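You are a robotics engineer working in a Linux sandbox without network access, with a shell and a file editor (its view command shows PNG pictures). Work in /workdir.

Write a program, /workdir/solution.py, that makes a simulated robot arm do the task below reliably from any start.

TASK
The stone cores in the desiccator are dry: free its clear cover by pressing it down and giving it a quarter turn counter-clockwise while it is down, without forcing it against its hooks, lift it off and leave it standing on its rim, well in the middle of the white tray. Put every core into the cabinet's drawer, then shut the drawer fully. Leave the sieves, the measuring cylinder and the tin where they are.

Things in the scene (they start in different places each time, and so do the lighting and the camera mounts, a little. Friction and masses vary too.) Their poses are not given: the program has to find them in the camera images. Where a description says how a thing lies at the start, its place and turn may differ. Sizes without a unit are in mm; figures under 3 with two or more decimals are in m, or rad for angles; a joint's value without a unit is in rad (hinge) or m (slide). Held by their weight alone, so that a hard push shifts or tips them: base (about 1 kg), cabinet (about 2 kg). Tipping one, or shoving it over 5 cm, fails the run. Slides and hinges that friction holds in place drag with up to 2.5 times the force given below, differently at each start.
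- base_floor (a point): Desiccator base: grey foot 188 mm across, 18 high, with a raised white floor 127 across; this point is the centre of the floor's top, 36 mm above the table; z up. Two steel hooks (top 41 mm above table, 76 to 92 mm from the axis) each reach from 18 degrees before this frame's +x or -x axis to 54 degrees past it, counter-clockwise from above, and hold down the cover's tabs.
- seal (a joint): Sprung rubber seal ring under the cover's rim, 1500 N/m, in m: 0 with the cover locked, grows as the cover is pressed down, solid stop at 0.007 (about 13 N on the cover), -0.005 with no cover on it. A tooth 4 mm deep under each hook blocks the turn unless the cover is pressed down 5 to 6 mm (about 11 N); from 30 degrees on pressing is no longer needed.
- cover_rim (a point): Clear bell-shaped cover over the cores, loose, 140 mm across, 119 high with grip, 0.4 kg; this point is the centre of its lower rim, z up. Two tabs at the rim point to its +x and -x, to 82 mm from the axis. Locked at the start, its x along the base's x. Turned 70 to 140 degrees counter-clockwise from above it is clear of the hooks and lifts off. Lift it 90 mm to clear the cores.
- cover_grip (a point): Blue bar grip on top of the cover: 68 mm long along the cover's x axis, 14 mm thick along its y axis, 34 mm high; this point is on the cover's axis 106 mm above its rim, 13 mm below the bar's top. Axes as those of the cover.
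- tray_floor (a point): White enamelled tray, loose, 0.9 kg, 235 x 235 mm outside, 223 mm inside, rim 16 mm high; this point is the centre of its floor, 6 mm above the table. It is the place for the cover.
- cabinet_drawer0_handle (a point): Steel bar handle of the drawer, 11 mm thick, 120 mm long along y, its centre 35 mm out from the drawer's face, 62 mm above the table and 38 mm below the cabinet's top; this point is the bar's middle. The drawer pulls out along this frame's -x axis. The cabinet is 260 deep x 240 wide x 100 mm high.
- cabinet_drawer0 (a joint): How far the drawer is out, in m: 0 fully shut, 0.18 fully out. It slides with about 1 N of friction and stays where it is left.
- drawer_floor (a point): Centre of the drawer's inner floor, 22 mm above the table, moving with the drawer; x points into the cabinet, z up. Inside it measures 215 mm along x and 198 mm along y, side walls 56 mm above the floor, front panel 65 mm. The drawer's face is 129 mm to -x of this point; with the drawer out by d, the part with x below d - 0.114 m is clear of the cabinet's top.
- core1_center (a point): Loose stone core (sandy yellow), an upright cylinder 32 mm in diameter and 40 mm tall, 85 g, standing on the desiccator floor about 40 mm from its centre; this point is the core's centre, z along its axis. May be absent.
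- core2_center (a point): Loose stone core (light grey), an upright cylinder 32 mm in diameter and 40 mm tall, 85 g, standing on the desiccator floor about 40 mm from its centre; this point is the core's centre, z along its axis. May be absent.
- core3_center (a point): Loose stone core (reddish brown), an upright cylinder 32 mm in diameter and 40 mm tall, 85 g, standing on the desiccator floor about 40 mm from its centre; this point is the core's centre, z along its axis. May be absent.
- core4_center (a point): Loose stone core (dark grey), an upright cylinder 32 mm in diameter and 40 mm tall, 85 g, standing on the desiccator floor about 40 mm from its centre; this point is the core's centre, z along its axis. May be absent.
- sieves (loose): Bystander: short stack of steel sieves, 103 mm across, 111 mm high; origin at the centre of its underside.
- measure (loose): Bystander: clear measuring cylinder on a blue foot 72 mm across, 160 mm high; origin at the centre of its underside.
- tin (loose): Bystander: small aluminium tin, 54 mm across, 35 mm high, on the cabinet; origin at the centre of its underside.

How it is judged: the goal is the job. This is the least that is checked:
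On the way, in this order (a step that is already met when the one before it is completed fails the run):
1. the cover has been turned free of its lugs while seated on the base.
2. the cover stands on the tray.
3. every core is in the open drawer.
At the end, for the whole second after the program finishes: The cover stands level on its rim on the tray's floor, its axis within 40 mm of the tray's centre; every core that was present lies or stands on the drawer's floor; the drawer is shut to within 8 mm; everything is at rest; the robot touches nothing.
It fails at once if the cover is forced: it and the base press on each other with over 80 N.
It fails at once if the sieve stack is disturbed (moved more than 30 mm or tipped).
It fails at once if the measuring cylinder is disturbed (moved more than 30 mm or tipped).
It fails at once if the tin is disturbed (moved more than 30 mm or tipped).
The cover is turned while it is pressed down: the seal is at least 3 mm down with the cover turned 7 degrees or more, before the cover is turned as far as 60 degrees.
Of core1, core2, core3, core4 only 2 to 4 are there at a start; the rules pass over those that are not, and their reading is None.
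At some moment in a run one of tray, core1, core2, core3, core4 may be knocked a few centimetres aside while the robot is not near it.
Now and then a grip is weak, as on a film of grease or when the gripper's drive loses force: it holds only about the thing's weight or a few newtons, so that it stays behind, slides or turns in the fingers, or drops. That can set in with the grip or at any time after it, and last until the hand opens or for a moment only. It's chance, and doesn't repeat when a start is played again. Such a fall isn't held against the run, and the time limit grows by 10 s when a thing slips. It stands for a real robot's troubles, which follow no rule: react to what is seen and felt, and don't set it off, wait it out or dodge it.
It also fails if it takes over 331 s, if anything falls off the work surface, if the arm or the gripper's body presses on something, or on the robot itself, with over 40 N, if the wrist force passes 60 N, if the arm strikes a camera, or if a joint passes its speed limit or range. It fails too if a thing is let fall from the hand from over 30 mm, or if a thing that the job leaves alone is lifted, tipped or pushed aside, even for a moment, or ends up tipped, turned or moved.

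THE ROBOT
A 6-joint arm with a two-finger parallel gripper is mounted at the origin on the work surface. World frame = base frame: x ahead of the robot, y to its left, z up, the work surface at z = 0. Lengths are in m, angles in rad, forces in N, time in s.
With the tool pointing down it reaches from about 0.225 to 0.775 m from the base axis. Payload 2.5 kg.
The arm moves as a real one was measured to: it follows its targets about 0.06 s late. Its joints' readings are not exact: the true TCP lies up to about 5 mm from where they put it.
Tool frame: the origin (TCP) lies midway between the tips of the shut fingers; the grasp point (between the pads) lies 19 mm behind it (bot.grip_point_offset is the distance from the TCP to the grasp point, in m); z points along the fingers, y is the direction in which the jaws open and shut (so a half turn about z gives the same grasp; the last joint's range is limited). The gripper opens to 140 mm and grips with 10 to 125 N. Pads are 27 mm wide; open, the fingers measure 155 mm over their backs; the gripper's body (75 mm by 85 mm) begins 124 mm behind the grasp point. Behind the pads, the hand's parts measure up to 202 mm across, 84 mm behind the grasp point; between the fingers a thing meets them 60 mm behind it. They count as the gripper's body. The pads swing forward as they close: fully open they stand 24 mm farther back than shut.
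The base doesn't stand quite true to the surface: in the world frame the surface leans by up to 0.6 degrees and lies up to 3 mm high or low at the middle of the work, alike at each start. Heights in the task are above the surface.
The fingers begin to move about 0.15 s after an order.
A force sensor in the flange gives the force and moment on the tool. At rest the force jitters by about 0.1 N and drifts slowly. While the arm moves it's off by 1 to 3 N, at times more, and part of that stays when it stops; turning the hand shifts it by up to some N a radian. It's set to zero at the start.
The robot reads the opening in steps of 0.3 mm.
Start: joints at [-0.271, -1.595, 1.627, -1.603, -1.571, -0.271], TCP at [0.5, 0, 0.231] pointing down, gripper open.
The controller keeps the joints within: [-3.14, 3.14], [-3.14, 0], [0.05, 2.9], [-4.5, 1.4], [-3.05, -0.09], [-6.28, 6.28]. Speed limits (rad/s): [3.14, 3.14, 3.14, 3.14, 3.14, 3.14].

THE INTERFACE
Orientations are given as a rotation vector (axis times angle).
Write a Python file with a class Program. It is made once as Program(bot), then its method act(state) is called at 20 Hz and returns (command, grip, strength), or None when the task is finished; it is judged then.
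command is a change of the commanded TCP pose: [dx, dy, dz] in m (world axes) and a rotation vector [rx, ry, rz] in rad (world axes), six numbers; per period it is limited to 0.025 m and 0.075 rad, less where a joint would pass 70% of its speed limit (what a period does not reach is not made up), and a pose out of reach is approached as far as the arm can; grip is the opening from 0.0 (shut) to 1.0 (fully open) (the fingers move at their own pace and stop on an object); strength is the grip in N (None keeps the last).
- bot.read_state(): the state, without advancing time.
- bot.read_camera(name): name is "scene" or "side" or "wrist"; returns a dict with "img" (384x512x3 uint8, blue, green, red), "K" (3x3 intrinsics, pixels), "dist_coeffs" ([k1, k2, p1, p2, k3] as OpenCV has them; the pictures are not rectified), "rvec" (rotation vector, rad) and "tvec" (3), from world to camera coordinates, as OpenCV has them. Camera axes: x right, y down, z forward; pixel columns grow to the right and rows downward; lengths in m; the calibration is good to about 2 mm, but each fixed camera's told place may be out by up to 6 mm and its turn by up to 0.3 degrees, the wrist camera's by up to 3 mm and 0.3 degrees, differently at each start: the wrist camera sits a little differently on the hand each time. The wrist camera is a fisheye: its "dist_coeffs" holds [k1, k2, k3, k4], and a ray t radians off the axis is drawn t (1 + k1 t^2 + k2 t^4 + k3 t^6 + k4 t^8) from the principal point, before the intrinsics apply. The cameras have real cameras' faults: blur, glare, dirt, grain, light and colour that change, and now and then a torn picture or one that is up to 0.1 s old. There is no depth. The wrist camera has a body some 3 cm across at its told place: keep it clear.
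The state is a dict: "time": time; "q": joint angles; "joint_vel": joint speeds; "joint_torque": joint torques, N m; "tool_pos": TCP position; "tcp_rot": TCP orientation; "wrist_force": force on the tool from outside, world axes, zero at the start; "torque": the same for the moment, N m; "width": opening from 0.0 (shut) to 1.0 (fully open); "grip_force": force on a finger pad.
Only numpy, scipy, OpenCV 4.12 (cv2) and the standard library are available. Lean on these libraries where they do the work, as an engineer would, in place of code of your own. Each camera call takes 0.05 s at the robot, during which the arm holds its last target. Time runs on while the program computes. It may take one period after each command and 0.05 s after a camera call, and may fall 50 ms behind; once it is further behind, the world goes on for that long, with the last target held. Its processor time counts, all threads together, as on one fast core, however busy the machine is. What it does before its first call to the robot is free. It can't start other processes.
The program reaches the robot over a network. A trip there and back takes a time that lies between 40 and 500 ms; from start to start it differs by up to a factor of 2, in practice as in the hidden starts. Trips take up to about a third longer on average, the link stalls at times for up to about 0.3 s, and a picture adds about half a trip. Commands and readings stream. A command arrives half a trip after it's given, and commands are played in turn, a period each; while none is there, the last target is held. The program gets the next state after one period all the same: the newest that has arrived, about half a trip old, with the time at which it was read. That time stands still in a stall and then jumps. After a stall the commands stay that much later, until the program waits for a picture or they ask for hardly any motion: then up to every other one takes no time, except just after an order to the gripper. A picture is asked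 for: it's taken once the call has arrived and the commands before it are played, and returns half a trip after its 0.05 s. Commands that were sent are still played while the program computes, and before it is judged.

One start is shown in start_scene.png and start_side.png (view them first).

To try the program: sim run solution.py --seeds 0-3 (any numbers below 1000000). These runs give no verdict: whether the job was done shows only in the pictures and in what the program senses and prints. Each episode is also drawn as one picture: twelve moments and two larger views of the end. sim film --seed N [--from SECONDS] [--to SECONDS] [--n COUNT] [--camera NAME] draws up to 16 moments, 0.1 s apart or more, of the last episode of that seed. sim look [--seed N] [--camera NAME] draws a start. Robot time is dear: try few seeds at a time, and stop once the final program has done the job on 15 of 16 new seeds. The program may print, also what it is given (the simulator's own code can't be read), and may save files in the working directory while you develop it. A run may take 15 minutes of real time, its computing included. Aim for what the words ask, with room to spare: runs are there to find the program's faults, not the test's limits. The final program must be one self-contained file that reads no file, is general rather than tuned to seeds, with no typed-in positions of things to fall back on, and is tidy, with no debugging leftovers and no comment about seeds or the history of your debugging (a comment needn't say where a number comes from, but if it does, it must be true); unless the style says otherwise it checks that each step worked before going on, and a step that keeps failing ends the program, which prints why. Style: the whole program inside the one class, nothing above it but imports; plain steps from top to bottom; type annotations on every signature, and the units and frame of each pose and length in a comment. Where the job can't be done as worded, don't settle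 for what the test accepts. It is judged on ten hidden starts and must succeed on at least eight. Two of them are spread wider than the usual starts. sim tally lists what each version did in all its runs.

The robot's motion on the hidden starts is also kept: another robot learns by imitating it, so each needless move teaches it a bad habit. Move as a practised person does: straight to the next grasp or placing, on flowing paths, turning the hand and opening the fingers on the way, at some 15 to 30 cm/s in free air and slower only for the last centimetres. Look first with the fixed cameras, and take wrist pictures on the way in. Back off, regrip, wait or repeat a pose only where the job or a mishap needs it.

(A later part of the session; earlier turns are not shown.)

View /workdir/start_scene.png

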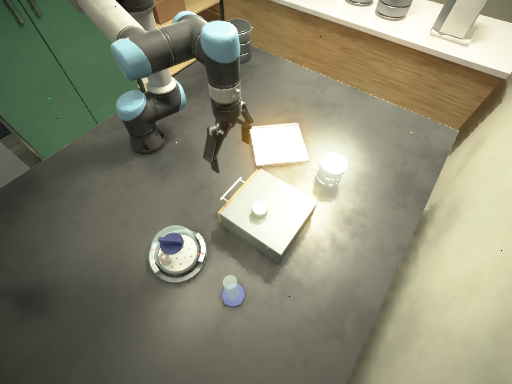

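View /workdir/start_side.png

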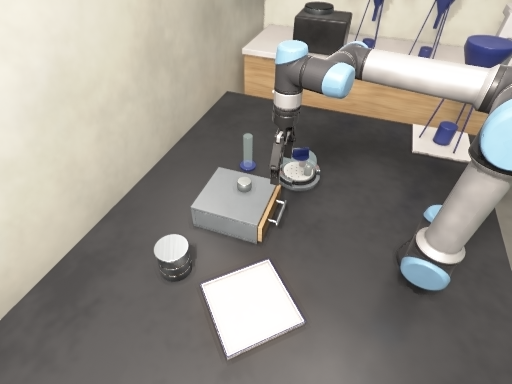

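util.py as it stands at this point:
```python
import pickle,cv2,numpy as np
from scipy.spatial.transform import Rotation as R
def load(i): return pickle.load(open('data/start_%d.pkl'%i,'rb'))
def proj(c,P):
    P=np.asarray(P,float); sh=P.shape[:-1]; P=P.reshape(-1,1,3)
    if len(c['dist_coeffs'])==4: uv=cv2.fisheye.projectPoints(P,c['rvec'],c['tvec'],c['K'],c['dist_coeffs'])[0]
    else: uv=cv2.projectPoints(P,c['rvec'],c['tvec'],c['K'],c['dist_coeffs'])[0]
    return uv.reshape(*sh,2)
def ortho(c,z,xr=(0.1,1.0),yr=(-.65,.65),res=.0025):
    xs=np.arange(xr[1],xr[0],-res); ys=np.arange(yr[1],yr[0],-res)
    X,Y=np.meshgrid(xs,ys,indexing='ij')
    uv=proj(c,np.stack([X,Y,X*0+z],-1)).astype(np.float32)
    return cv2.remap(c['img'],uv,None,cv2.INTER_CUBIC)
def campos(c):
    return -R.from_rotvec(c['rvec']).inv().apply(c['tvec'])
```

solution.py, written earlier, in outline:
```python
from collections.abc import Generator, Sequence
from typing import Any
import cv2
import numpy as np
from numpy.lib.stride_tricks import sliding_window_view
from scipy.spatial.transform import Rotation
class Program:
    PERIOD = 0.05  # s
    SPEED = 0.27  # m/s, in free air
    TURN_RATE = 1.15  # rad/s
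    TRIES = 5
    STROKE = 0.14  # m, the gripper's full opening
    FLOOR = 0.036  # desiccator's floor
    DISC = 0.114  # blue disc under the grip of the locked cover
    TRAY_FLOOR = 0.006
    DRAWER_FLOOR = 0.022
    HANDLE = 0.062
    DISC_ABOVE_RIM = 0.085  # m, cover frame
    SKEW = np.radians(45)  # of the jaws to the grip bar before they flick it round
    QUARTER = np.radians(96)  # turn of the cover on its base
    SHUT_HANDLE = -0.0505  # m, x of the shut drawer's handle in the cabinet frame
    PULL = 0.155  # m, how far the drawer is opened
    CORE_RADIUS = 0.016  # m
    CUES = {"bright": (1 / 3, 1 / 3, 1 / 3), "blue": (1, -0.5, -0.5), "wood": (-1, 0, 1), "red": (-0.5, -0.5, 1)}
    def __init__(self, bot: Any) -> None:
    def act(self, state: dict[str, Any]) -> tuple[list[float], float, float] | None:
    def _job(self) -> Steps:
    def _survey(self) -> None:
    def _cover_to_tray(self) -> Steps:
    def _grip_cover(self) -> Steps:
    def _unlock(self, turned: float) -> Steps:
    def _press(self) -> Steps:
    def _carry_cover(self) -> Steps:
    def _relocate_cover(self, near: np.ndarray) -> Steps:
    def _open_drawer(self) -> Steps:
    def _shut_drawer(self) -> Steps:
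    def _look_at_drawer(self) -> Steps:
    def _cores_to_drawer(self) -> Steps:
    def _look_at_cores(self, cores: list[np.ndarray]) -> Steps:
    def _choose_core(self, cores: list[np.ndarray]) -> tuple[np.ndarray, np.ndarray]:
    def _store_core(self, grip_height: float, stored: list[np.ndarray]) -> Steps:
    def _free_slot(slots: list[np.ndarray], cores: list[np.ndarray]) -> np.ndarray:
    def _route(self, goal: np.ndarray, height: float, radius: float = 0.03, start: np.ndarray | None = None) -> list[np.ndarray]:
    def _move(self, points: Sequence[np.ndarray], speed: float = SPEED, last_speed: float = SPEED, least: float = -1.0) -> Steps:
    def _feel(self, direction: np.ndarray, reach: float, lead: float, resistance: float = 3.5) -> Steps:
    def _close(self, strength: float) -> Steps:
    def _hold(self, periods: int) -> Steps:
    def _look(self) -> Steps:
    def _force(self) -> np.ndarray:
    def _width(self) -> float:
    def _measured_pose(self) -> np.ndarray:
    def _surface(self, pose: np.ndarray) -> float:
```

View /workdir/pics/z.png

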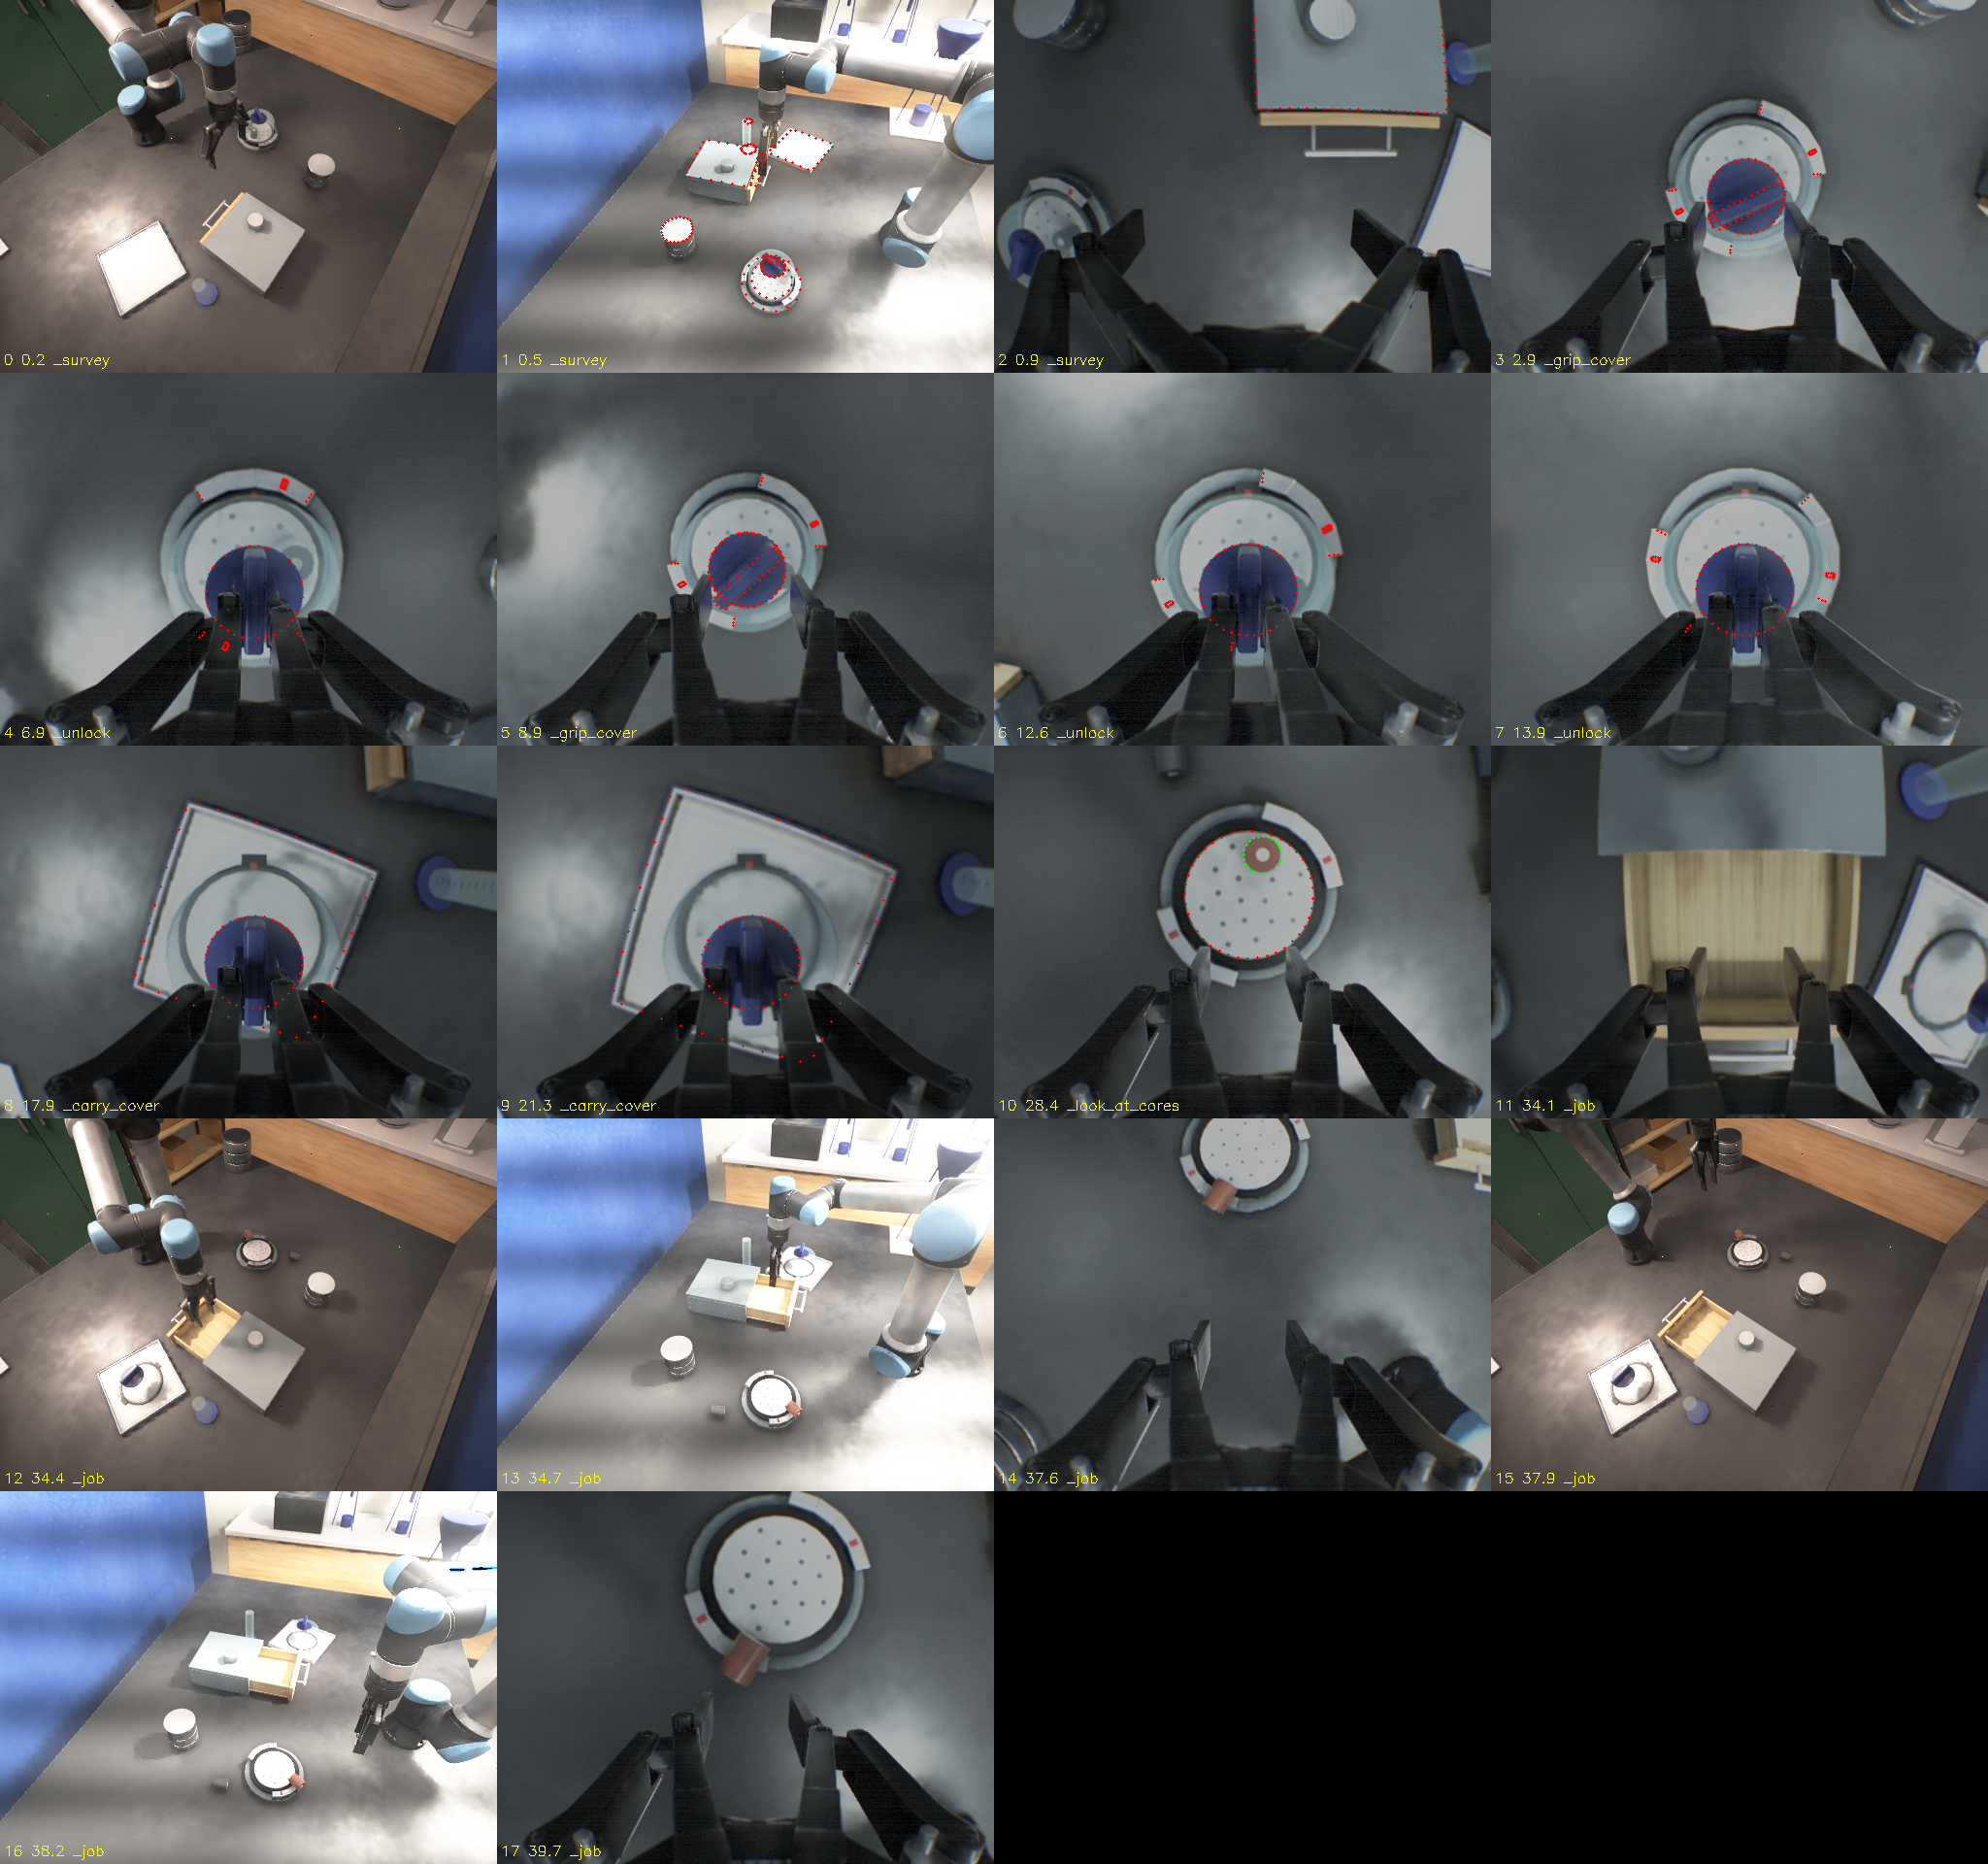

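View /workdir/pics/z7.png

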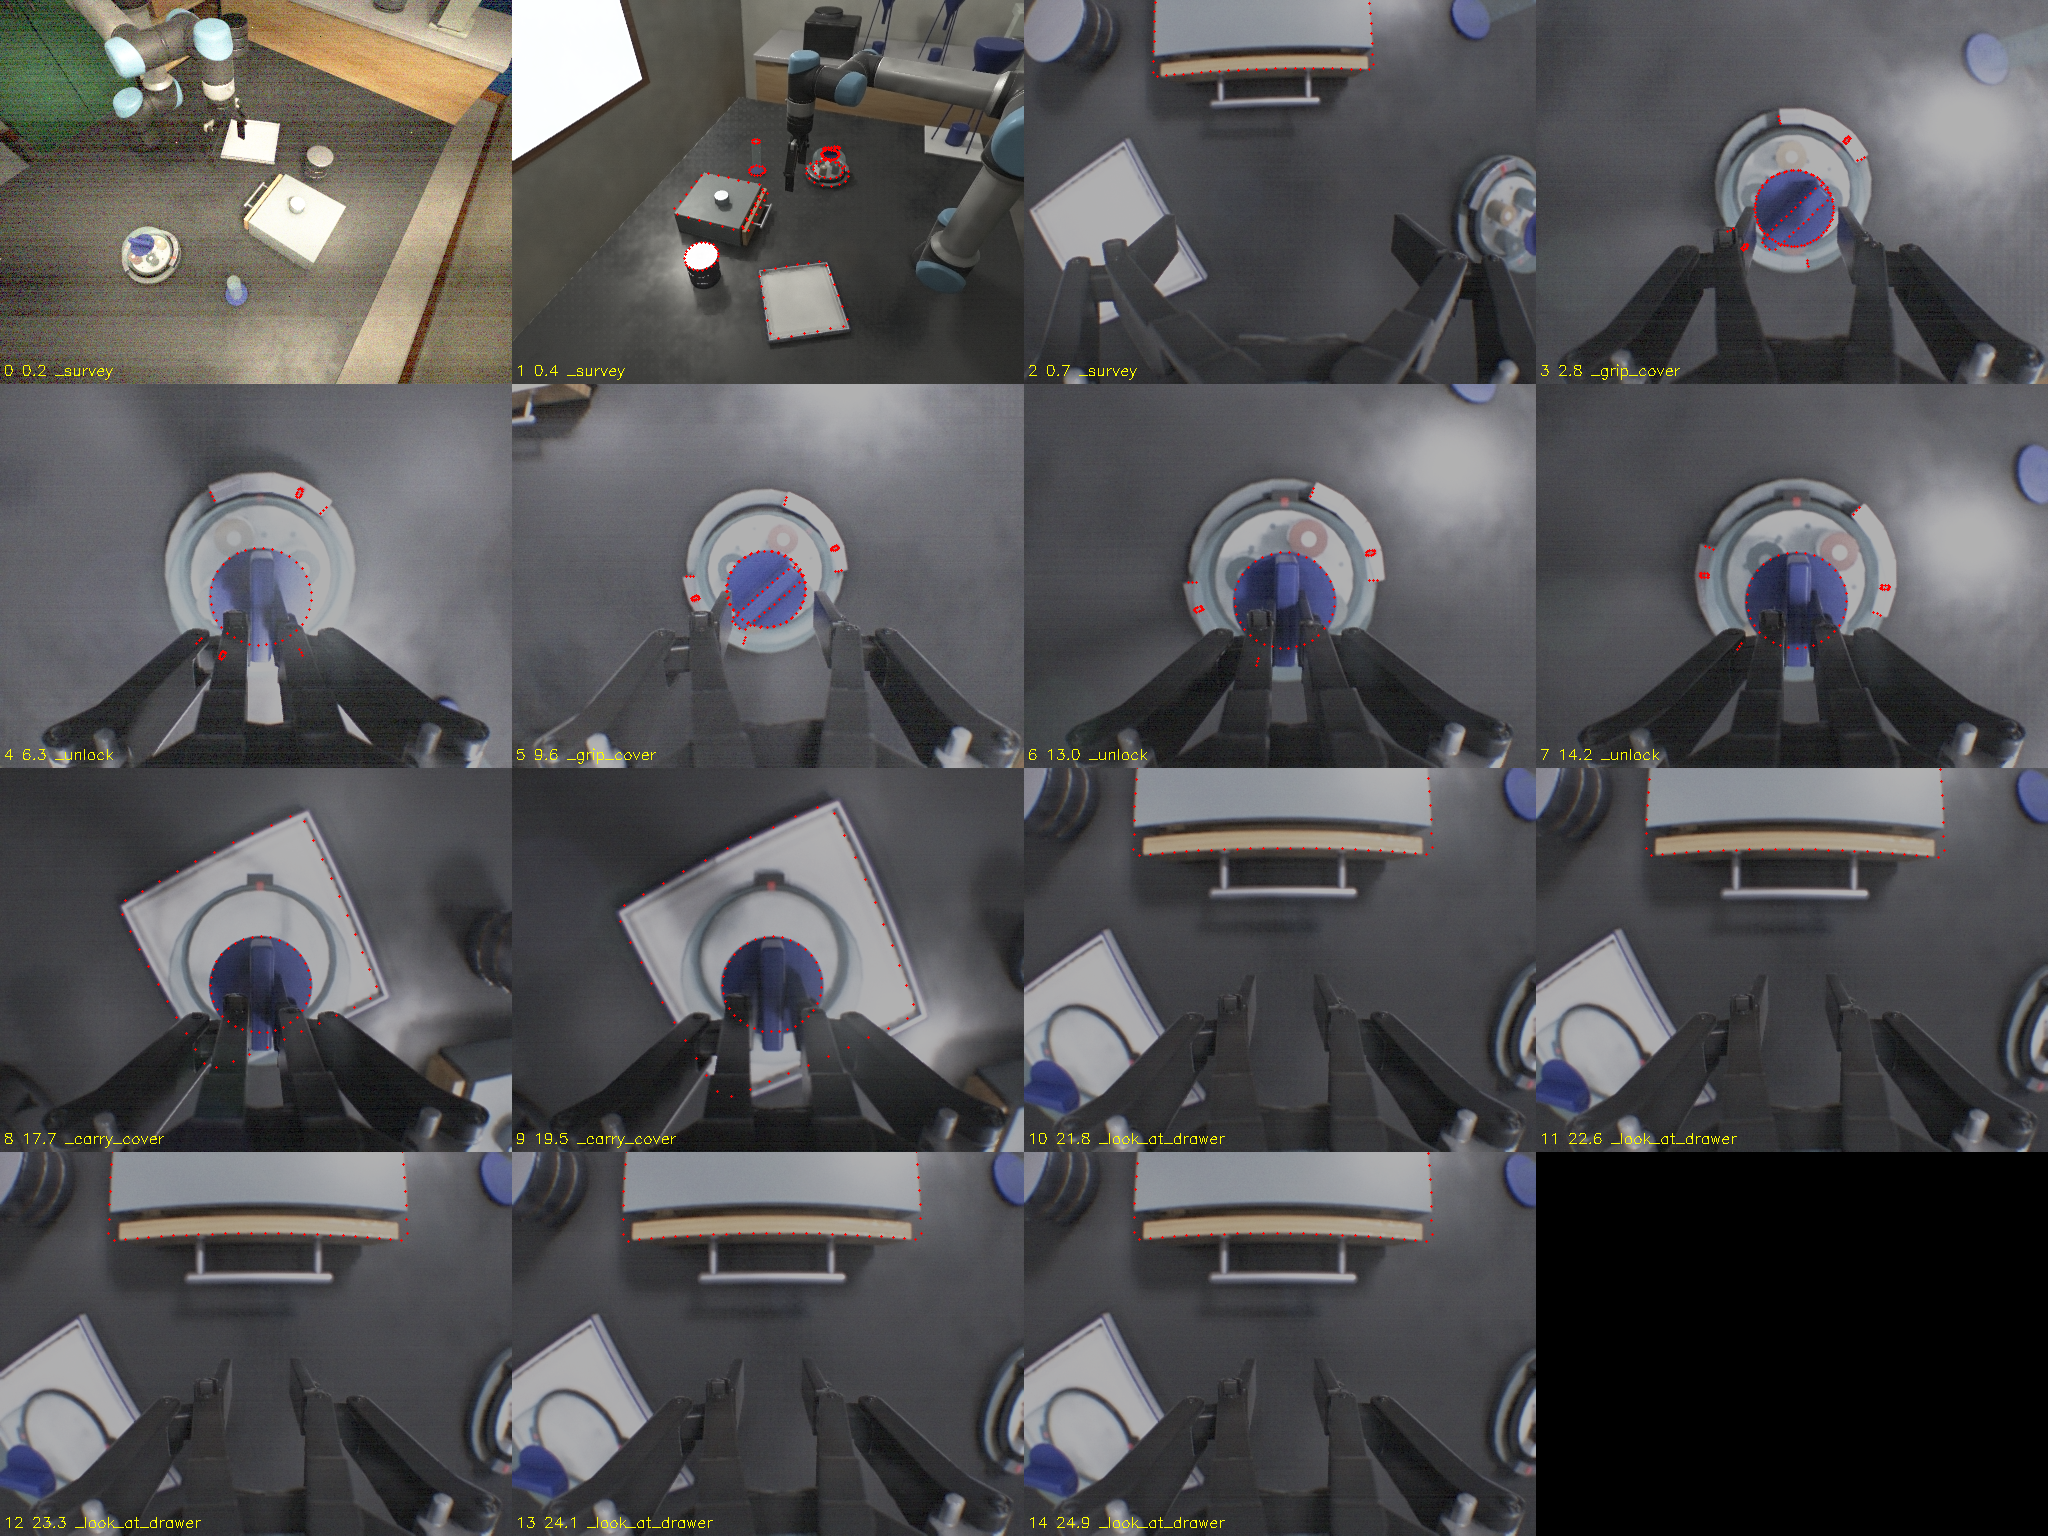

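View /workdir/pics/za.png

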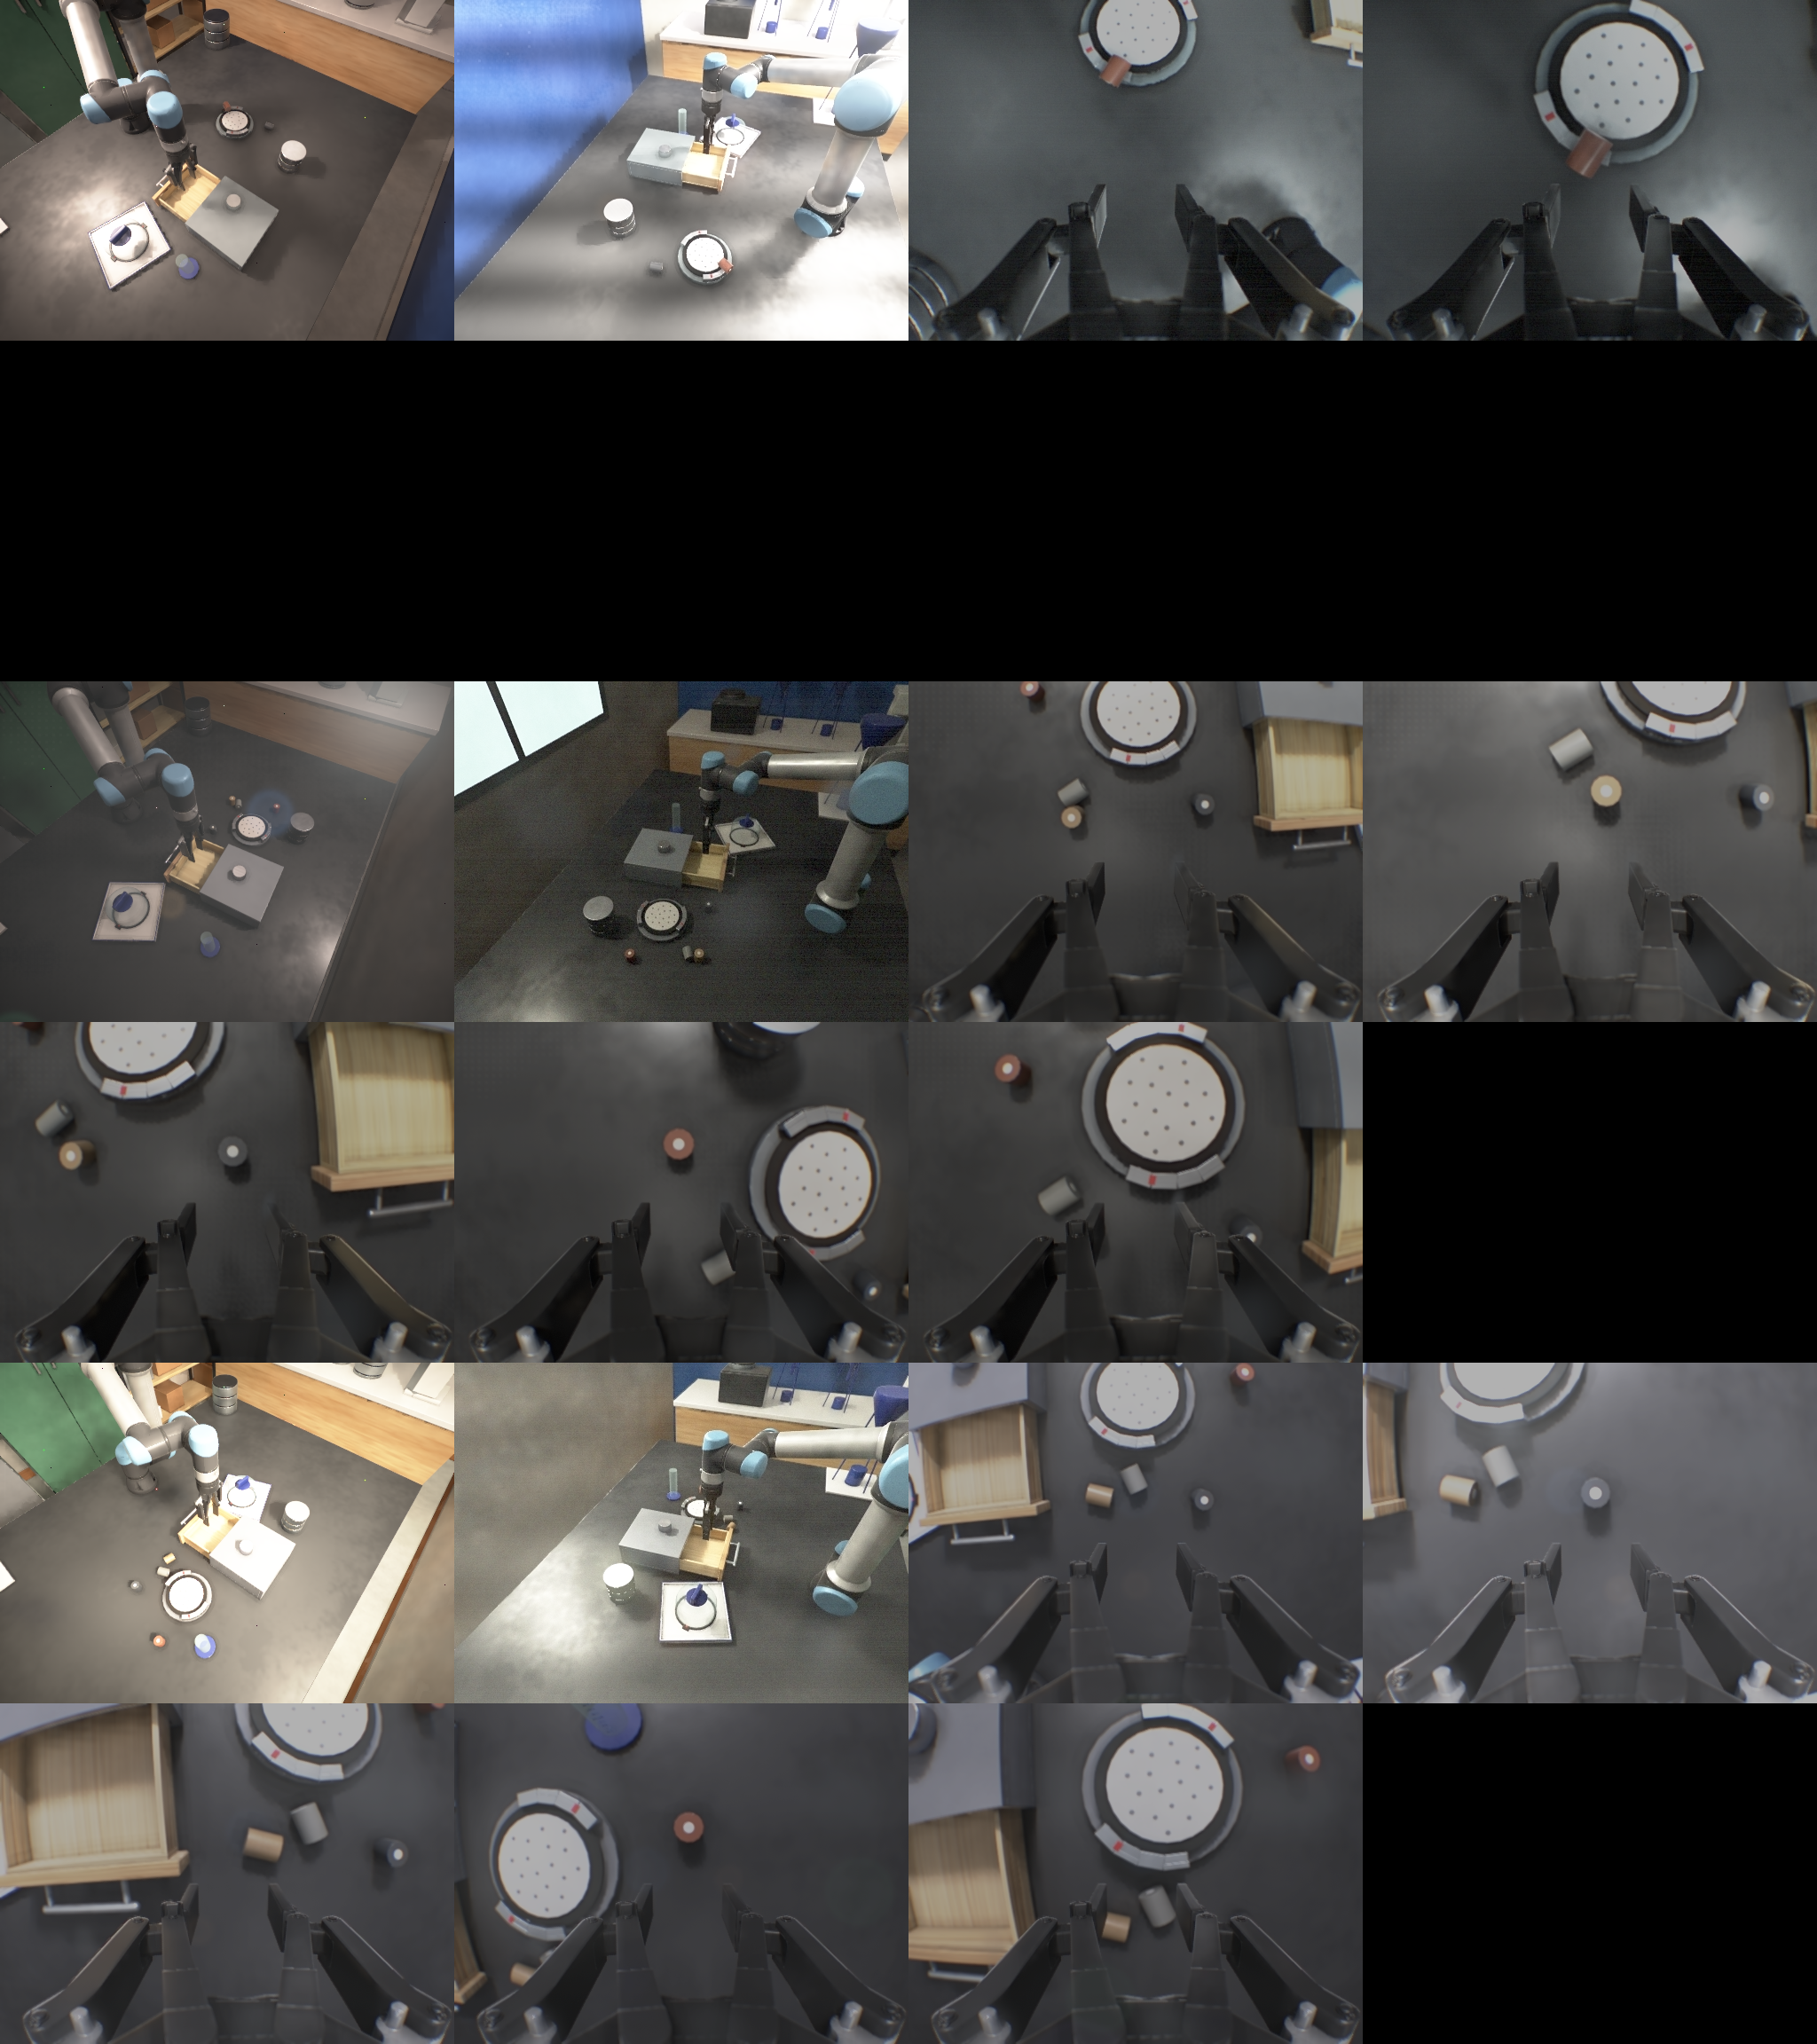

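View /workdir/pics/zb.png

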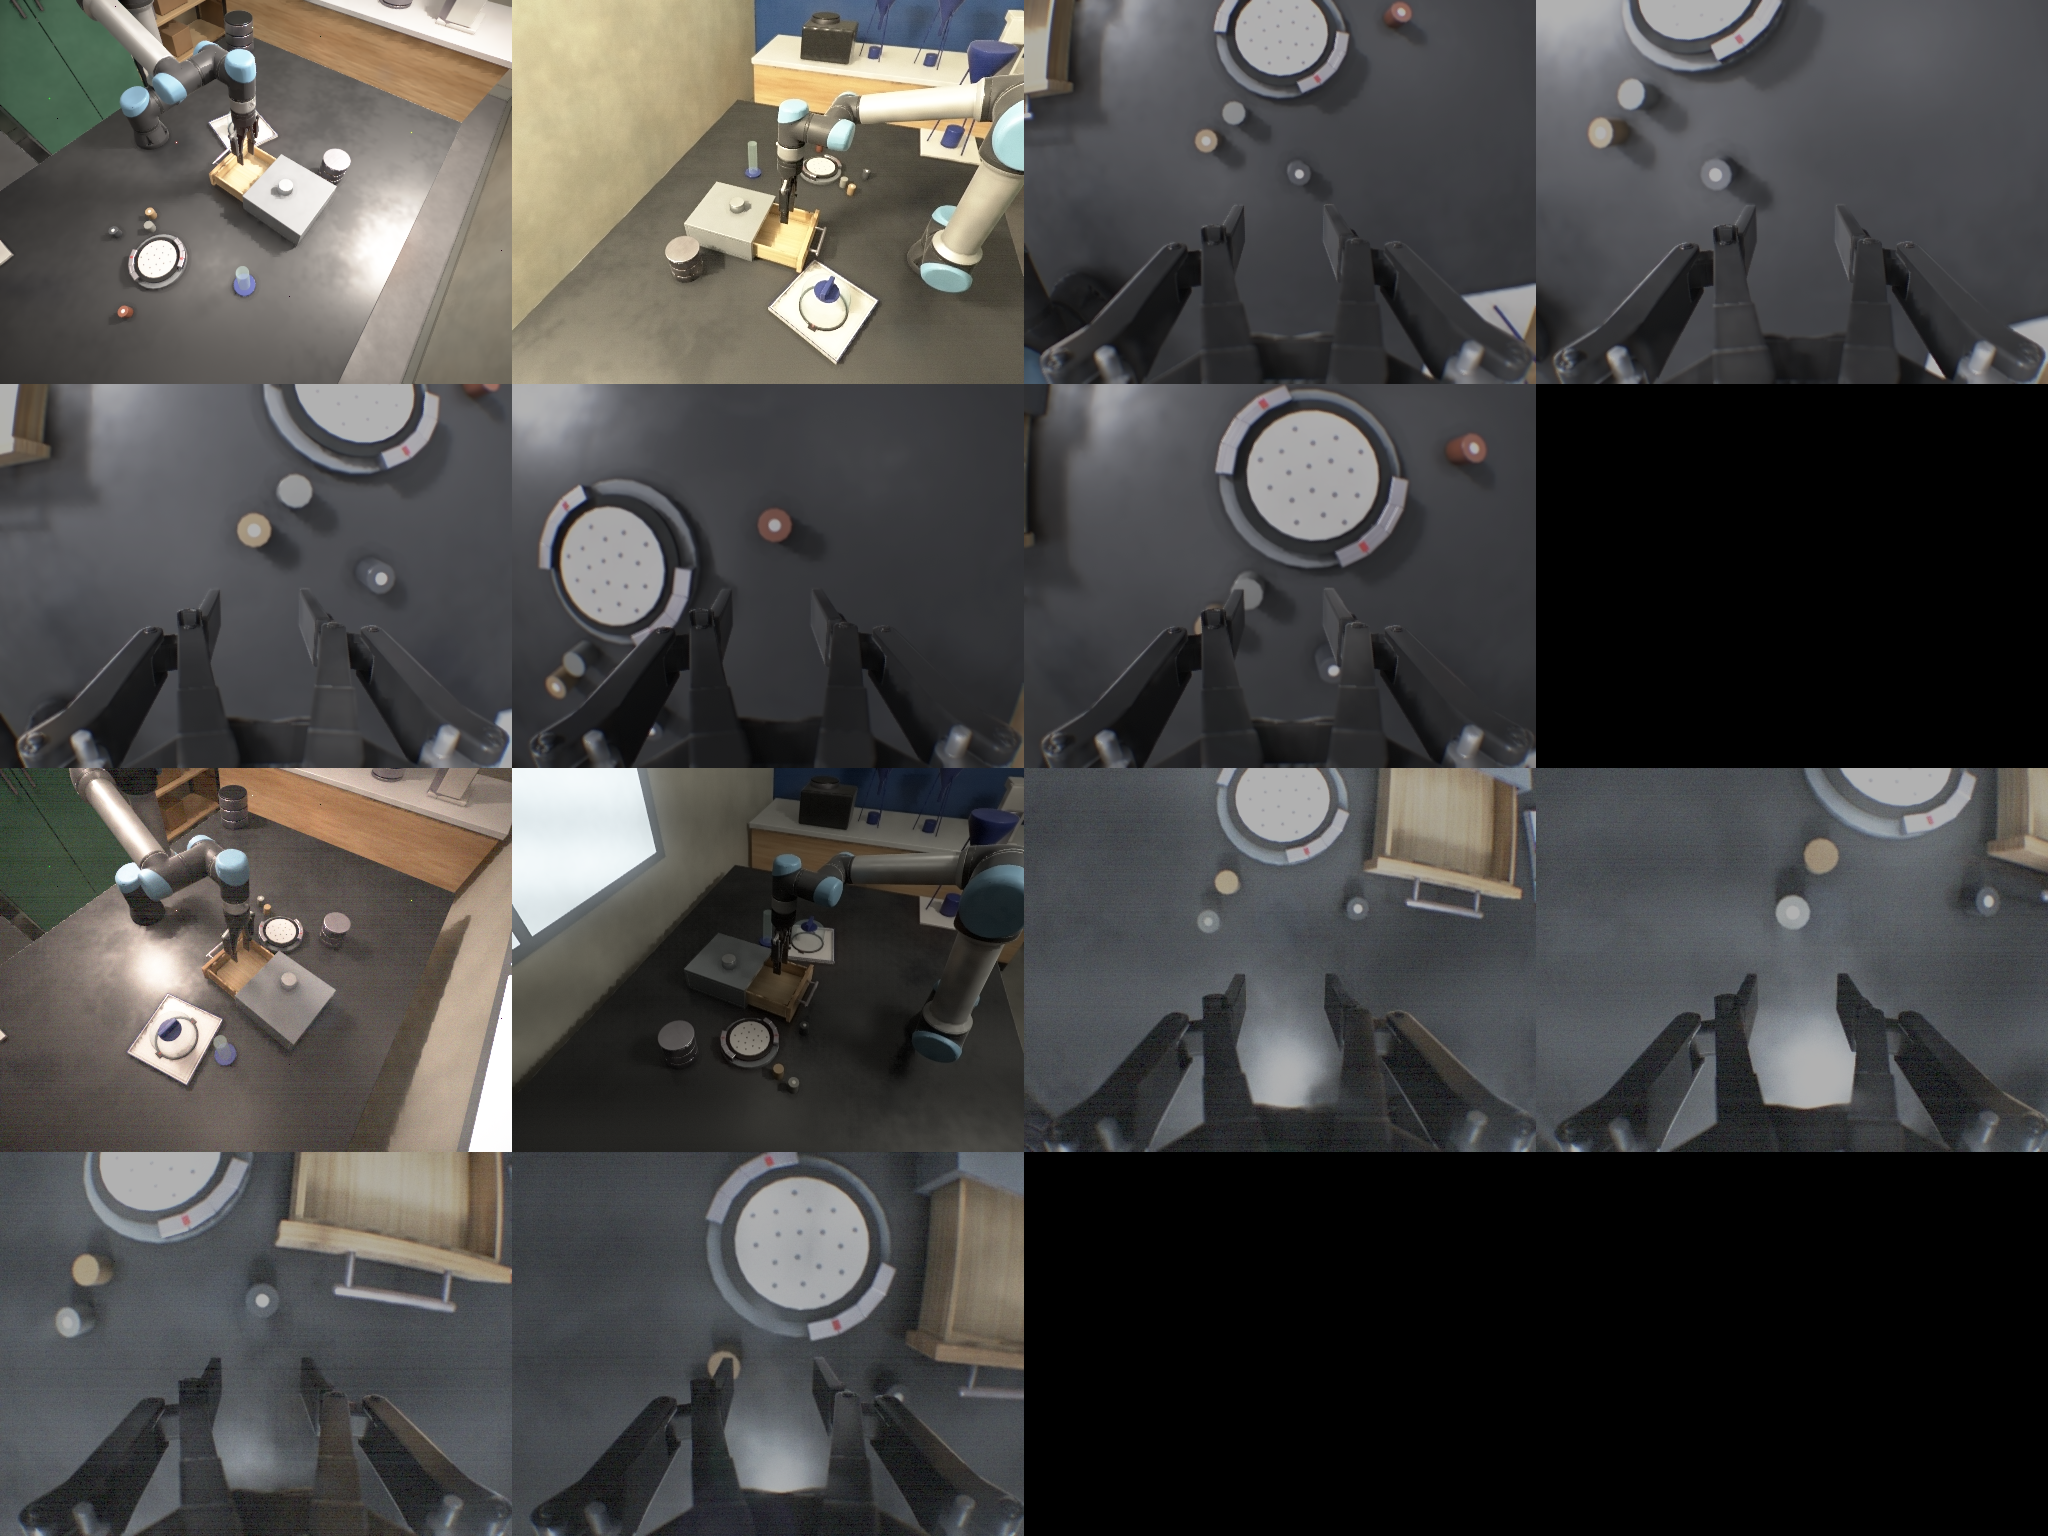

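```bash
cd /workdir; cat > t3.py <<'E'
from util import *; import glob,types
from solution import Program
class B:
    def read_state(s): return dict(tool_pos=np.zeros(3),tcp_rot=[np.pi,0,0])
P=Program(B())
def prep(v):
    v=dict(v); v['log']=np.log(cv2.GaussianBlur(v['img'].astype(np.float32),(0,0),0.7)+15); return v
def toolview(v,pose,z,xr,yr,res):
    X,Y=np.meshgrid(np.arange(xr[1],xr[0],-res),np.arange(yr[1],yr[0],-res),indexing='ij'); c,s=np.cos(pose[3]),np.sin(pose[3])
    uv=proj(v,np.stack([pose[0]+c*X-s*Y,pose[1]+s*X+c*Y,X*0+pose[2]+z],-1)).astype(np.float32)
    return cv2.remap(v['img'],uv,None,cv2.INTER_CUBIC)
if __name__=='__main__':
  rows=[]
  for f in sorted(glob.glob('keep/r*.pkl'))+['sc/r%d.pkl'%i for i in (11,14,21,27)]:
    d=pickle.load(open(f,'rb')); p=d['pics']
    a=toolview(p[3][2],p[3][3],.003,(-.015,.025),(-.05,.05),.00025); b=toolview(p[2][2],p[2][3],.024,(-.015,.025),(-.09,.09),.00025)
    b=np.hstack([b[:,:150],b[:,-150:]])
    im=cv2.convertScaleAbs(np.hstack([a,b]),alpha=1.8); im[100,::4]=255; im[46,::4]=(0,255,255); im[::4,[88,200,312]]=(0,255,255); rows.append(im)
    k=[x for x in d['finds'] if x[1]=='_disc_ahead'][0]; print(f,(P._local(p[k[0]][3],k[3][:2])*1e3).round(1))
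  cv2.imwrite('pics/z.png',np.hstack([np.vstack(rows[:6]),np.vstack(rows[6:12])]))
E
python3 t3.py
```

View /workdir/pics/z.png

```text
keep/r1.pkl [4.3 1.8]
keep/r2.pkl [-2.4 -1.2]
keep/r3.pkl [3.6 0. ]
keep/r4.pkl [-1. -0.]
keep/r5.pkl [ 4.5 -0.5]
keep/r6.pkl [-2.2 -0.3]
keep/r7.pkl [3.7 0.9]
keep/r8.pkl [-3.2  0.4]
sc/r11.pkl [-4.5 -0.4]
sc/r14.pkl [ 6.3 -0.9]
sc/r21.pkl [-2.  -0.5]
sc/r27.pkl [ 3.1 -1.8]
```

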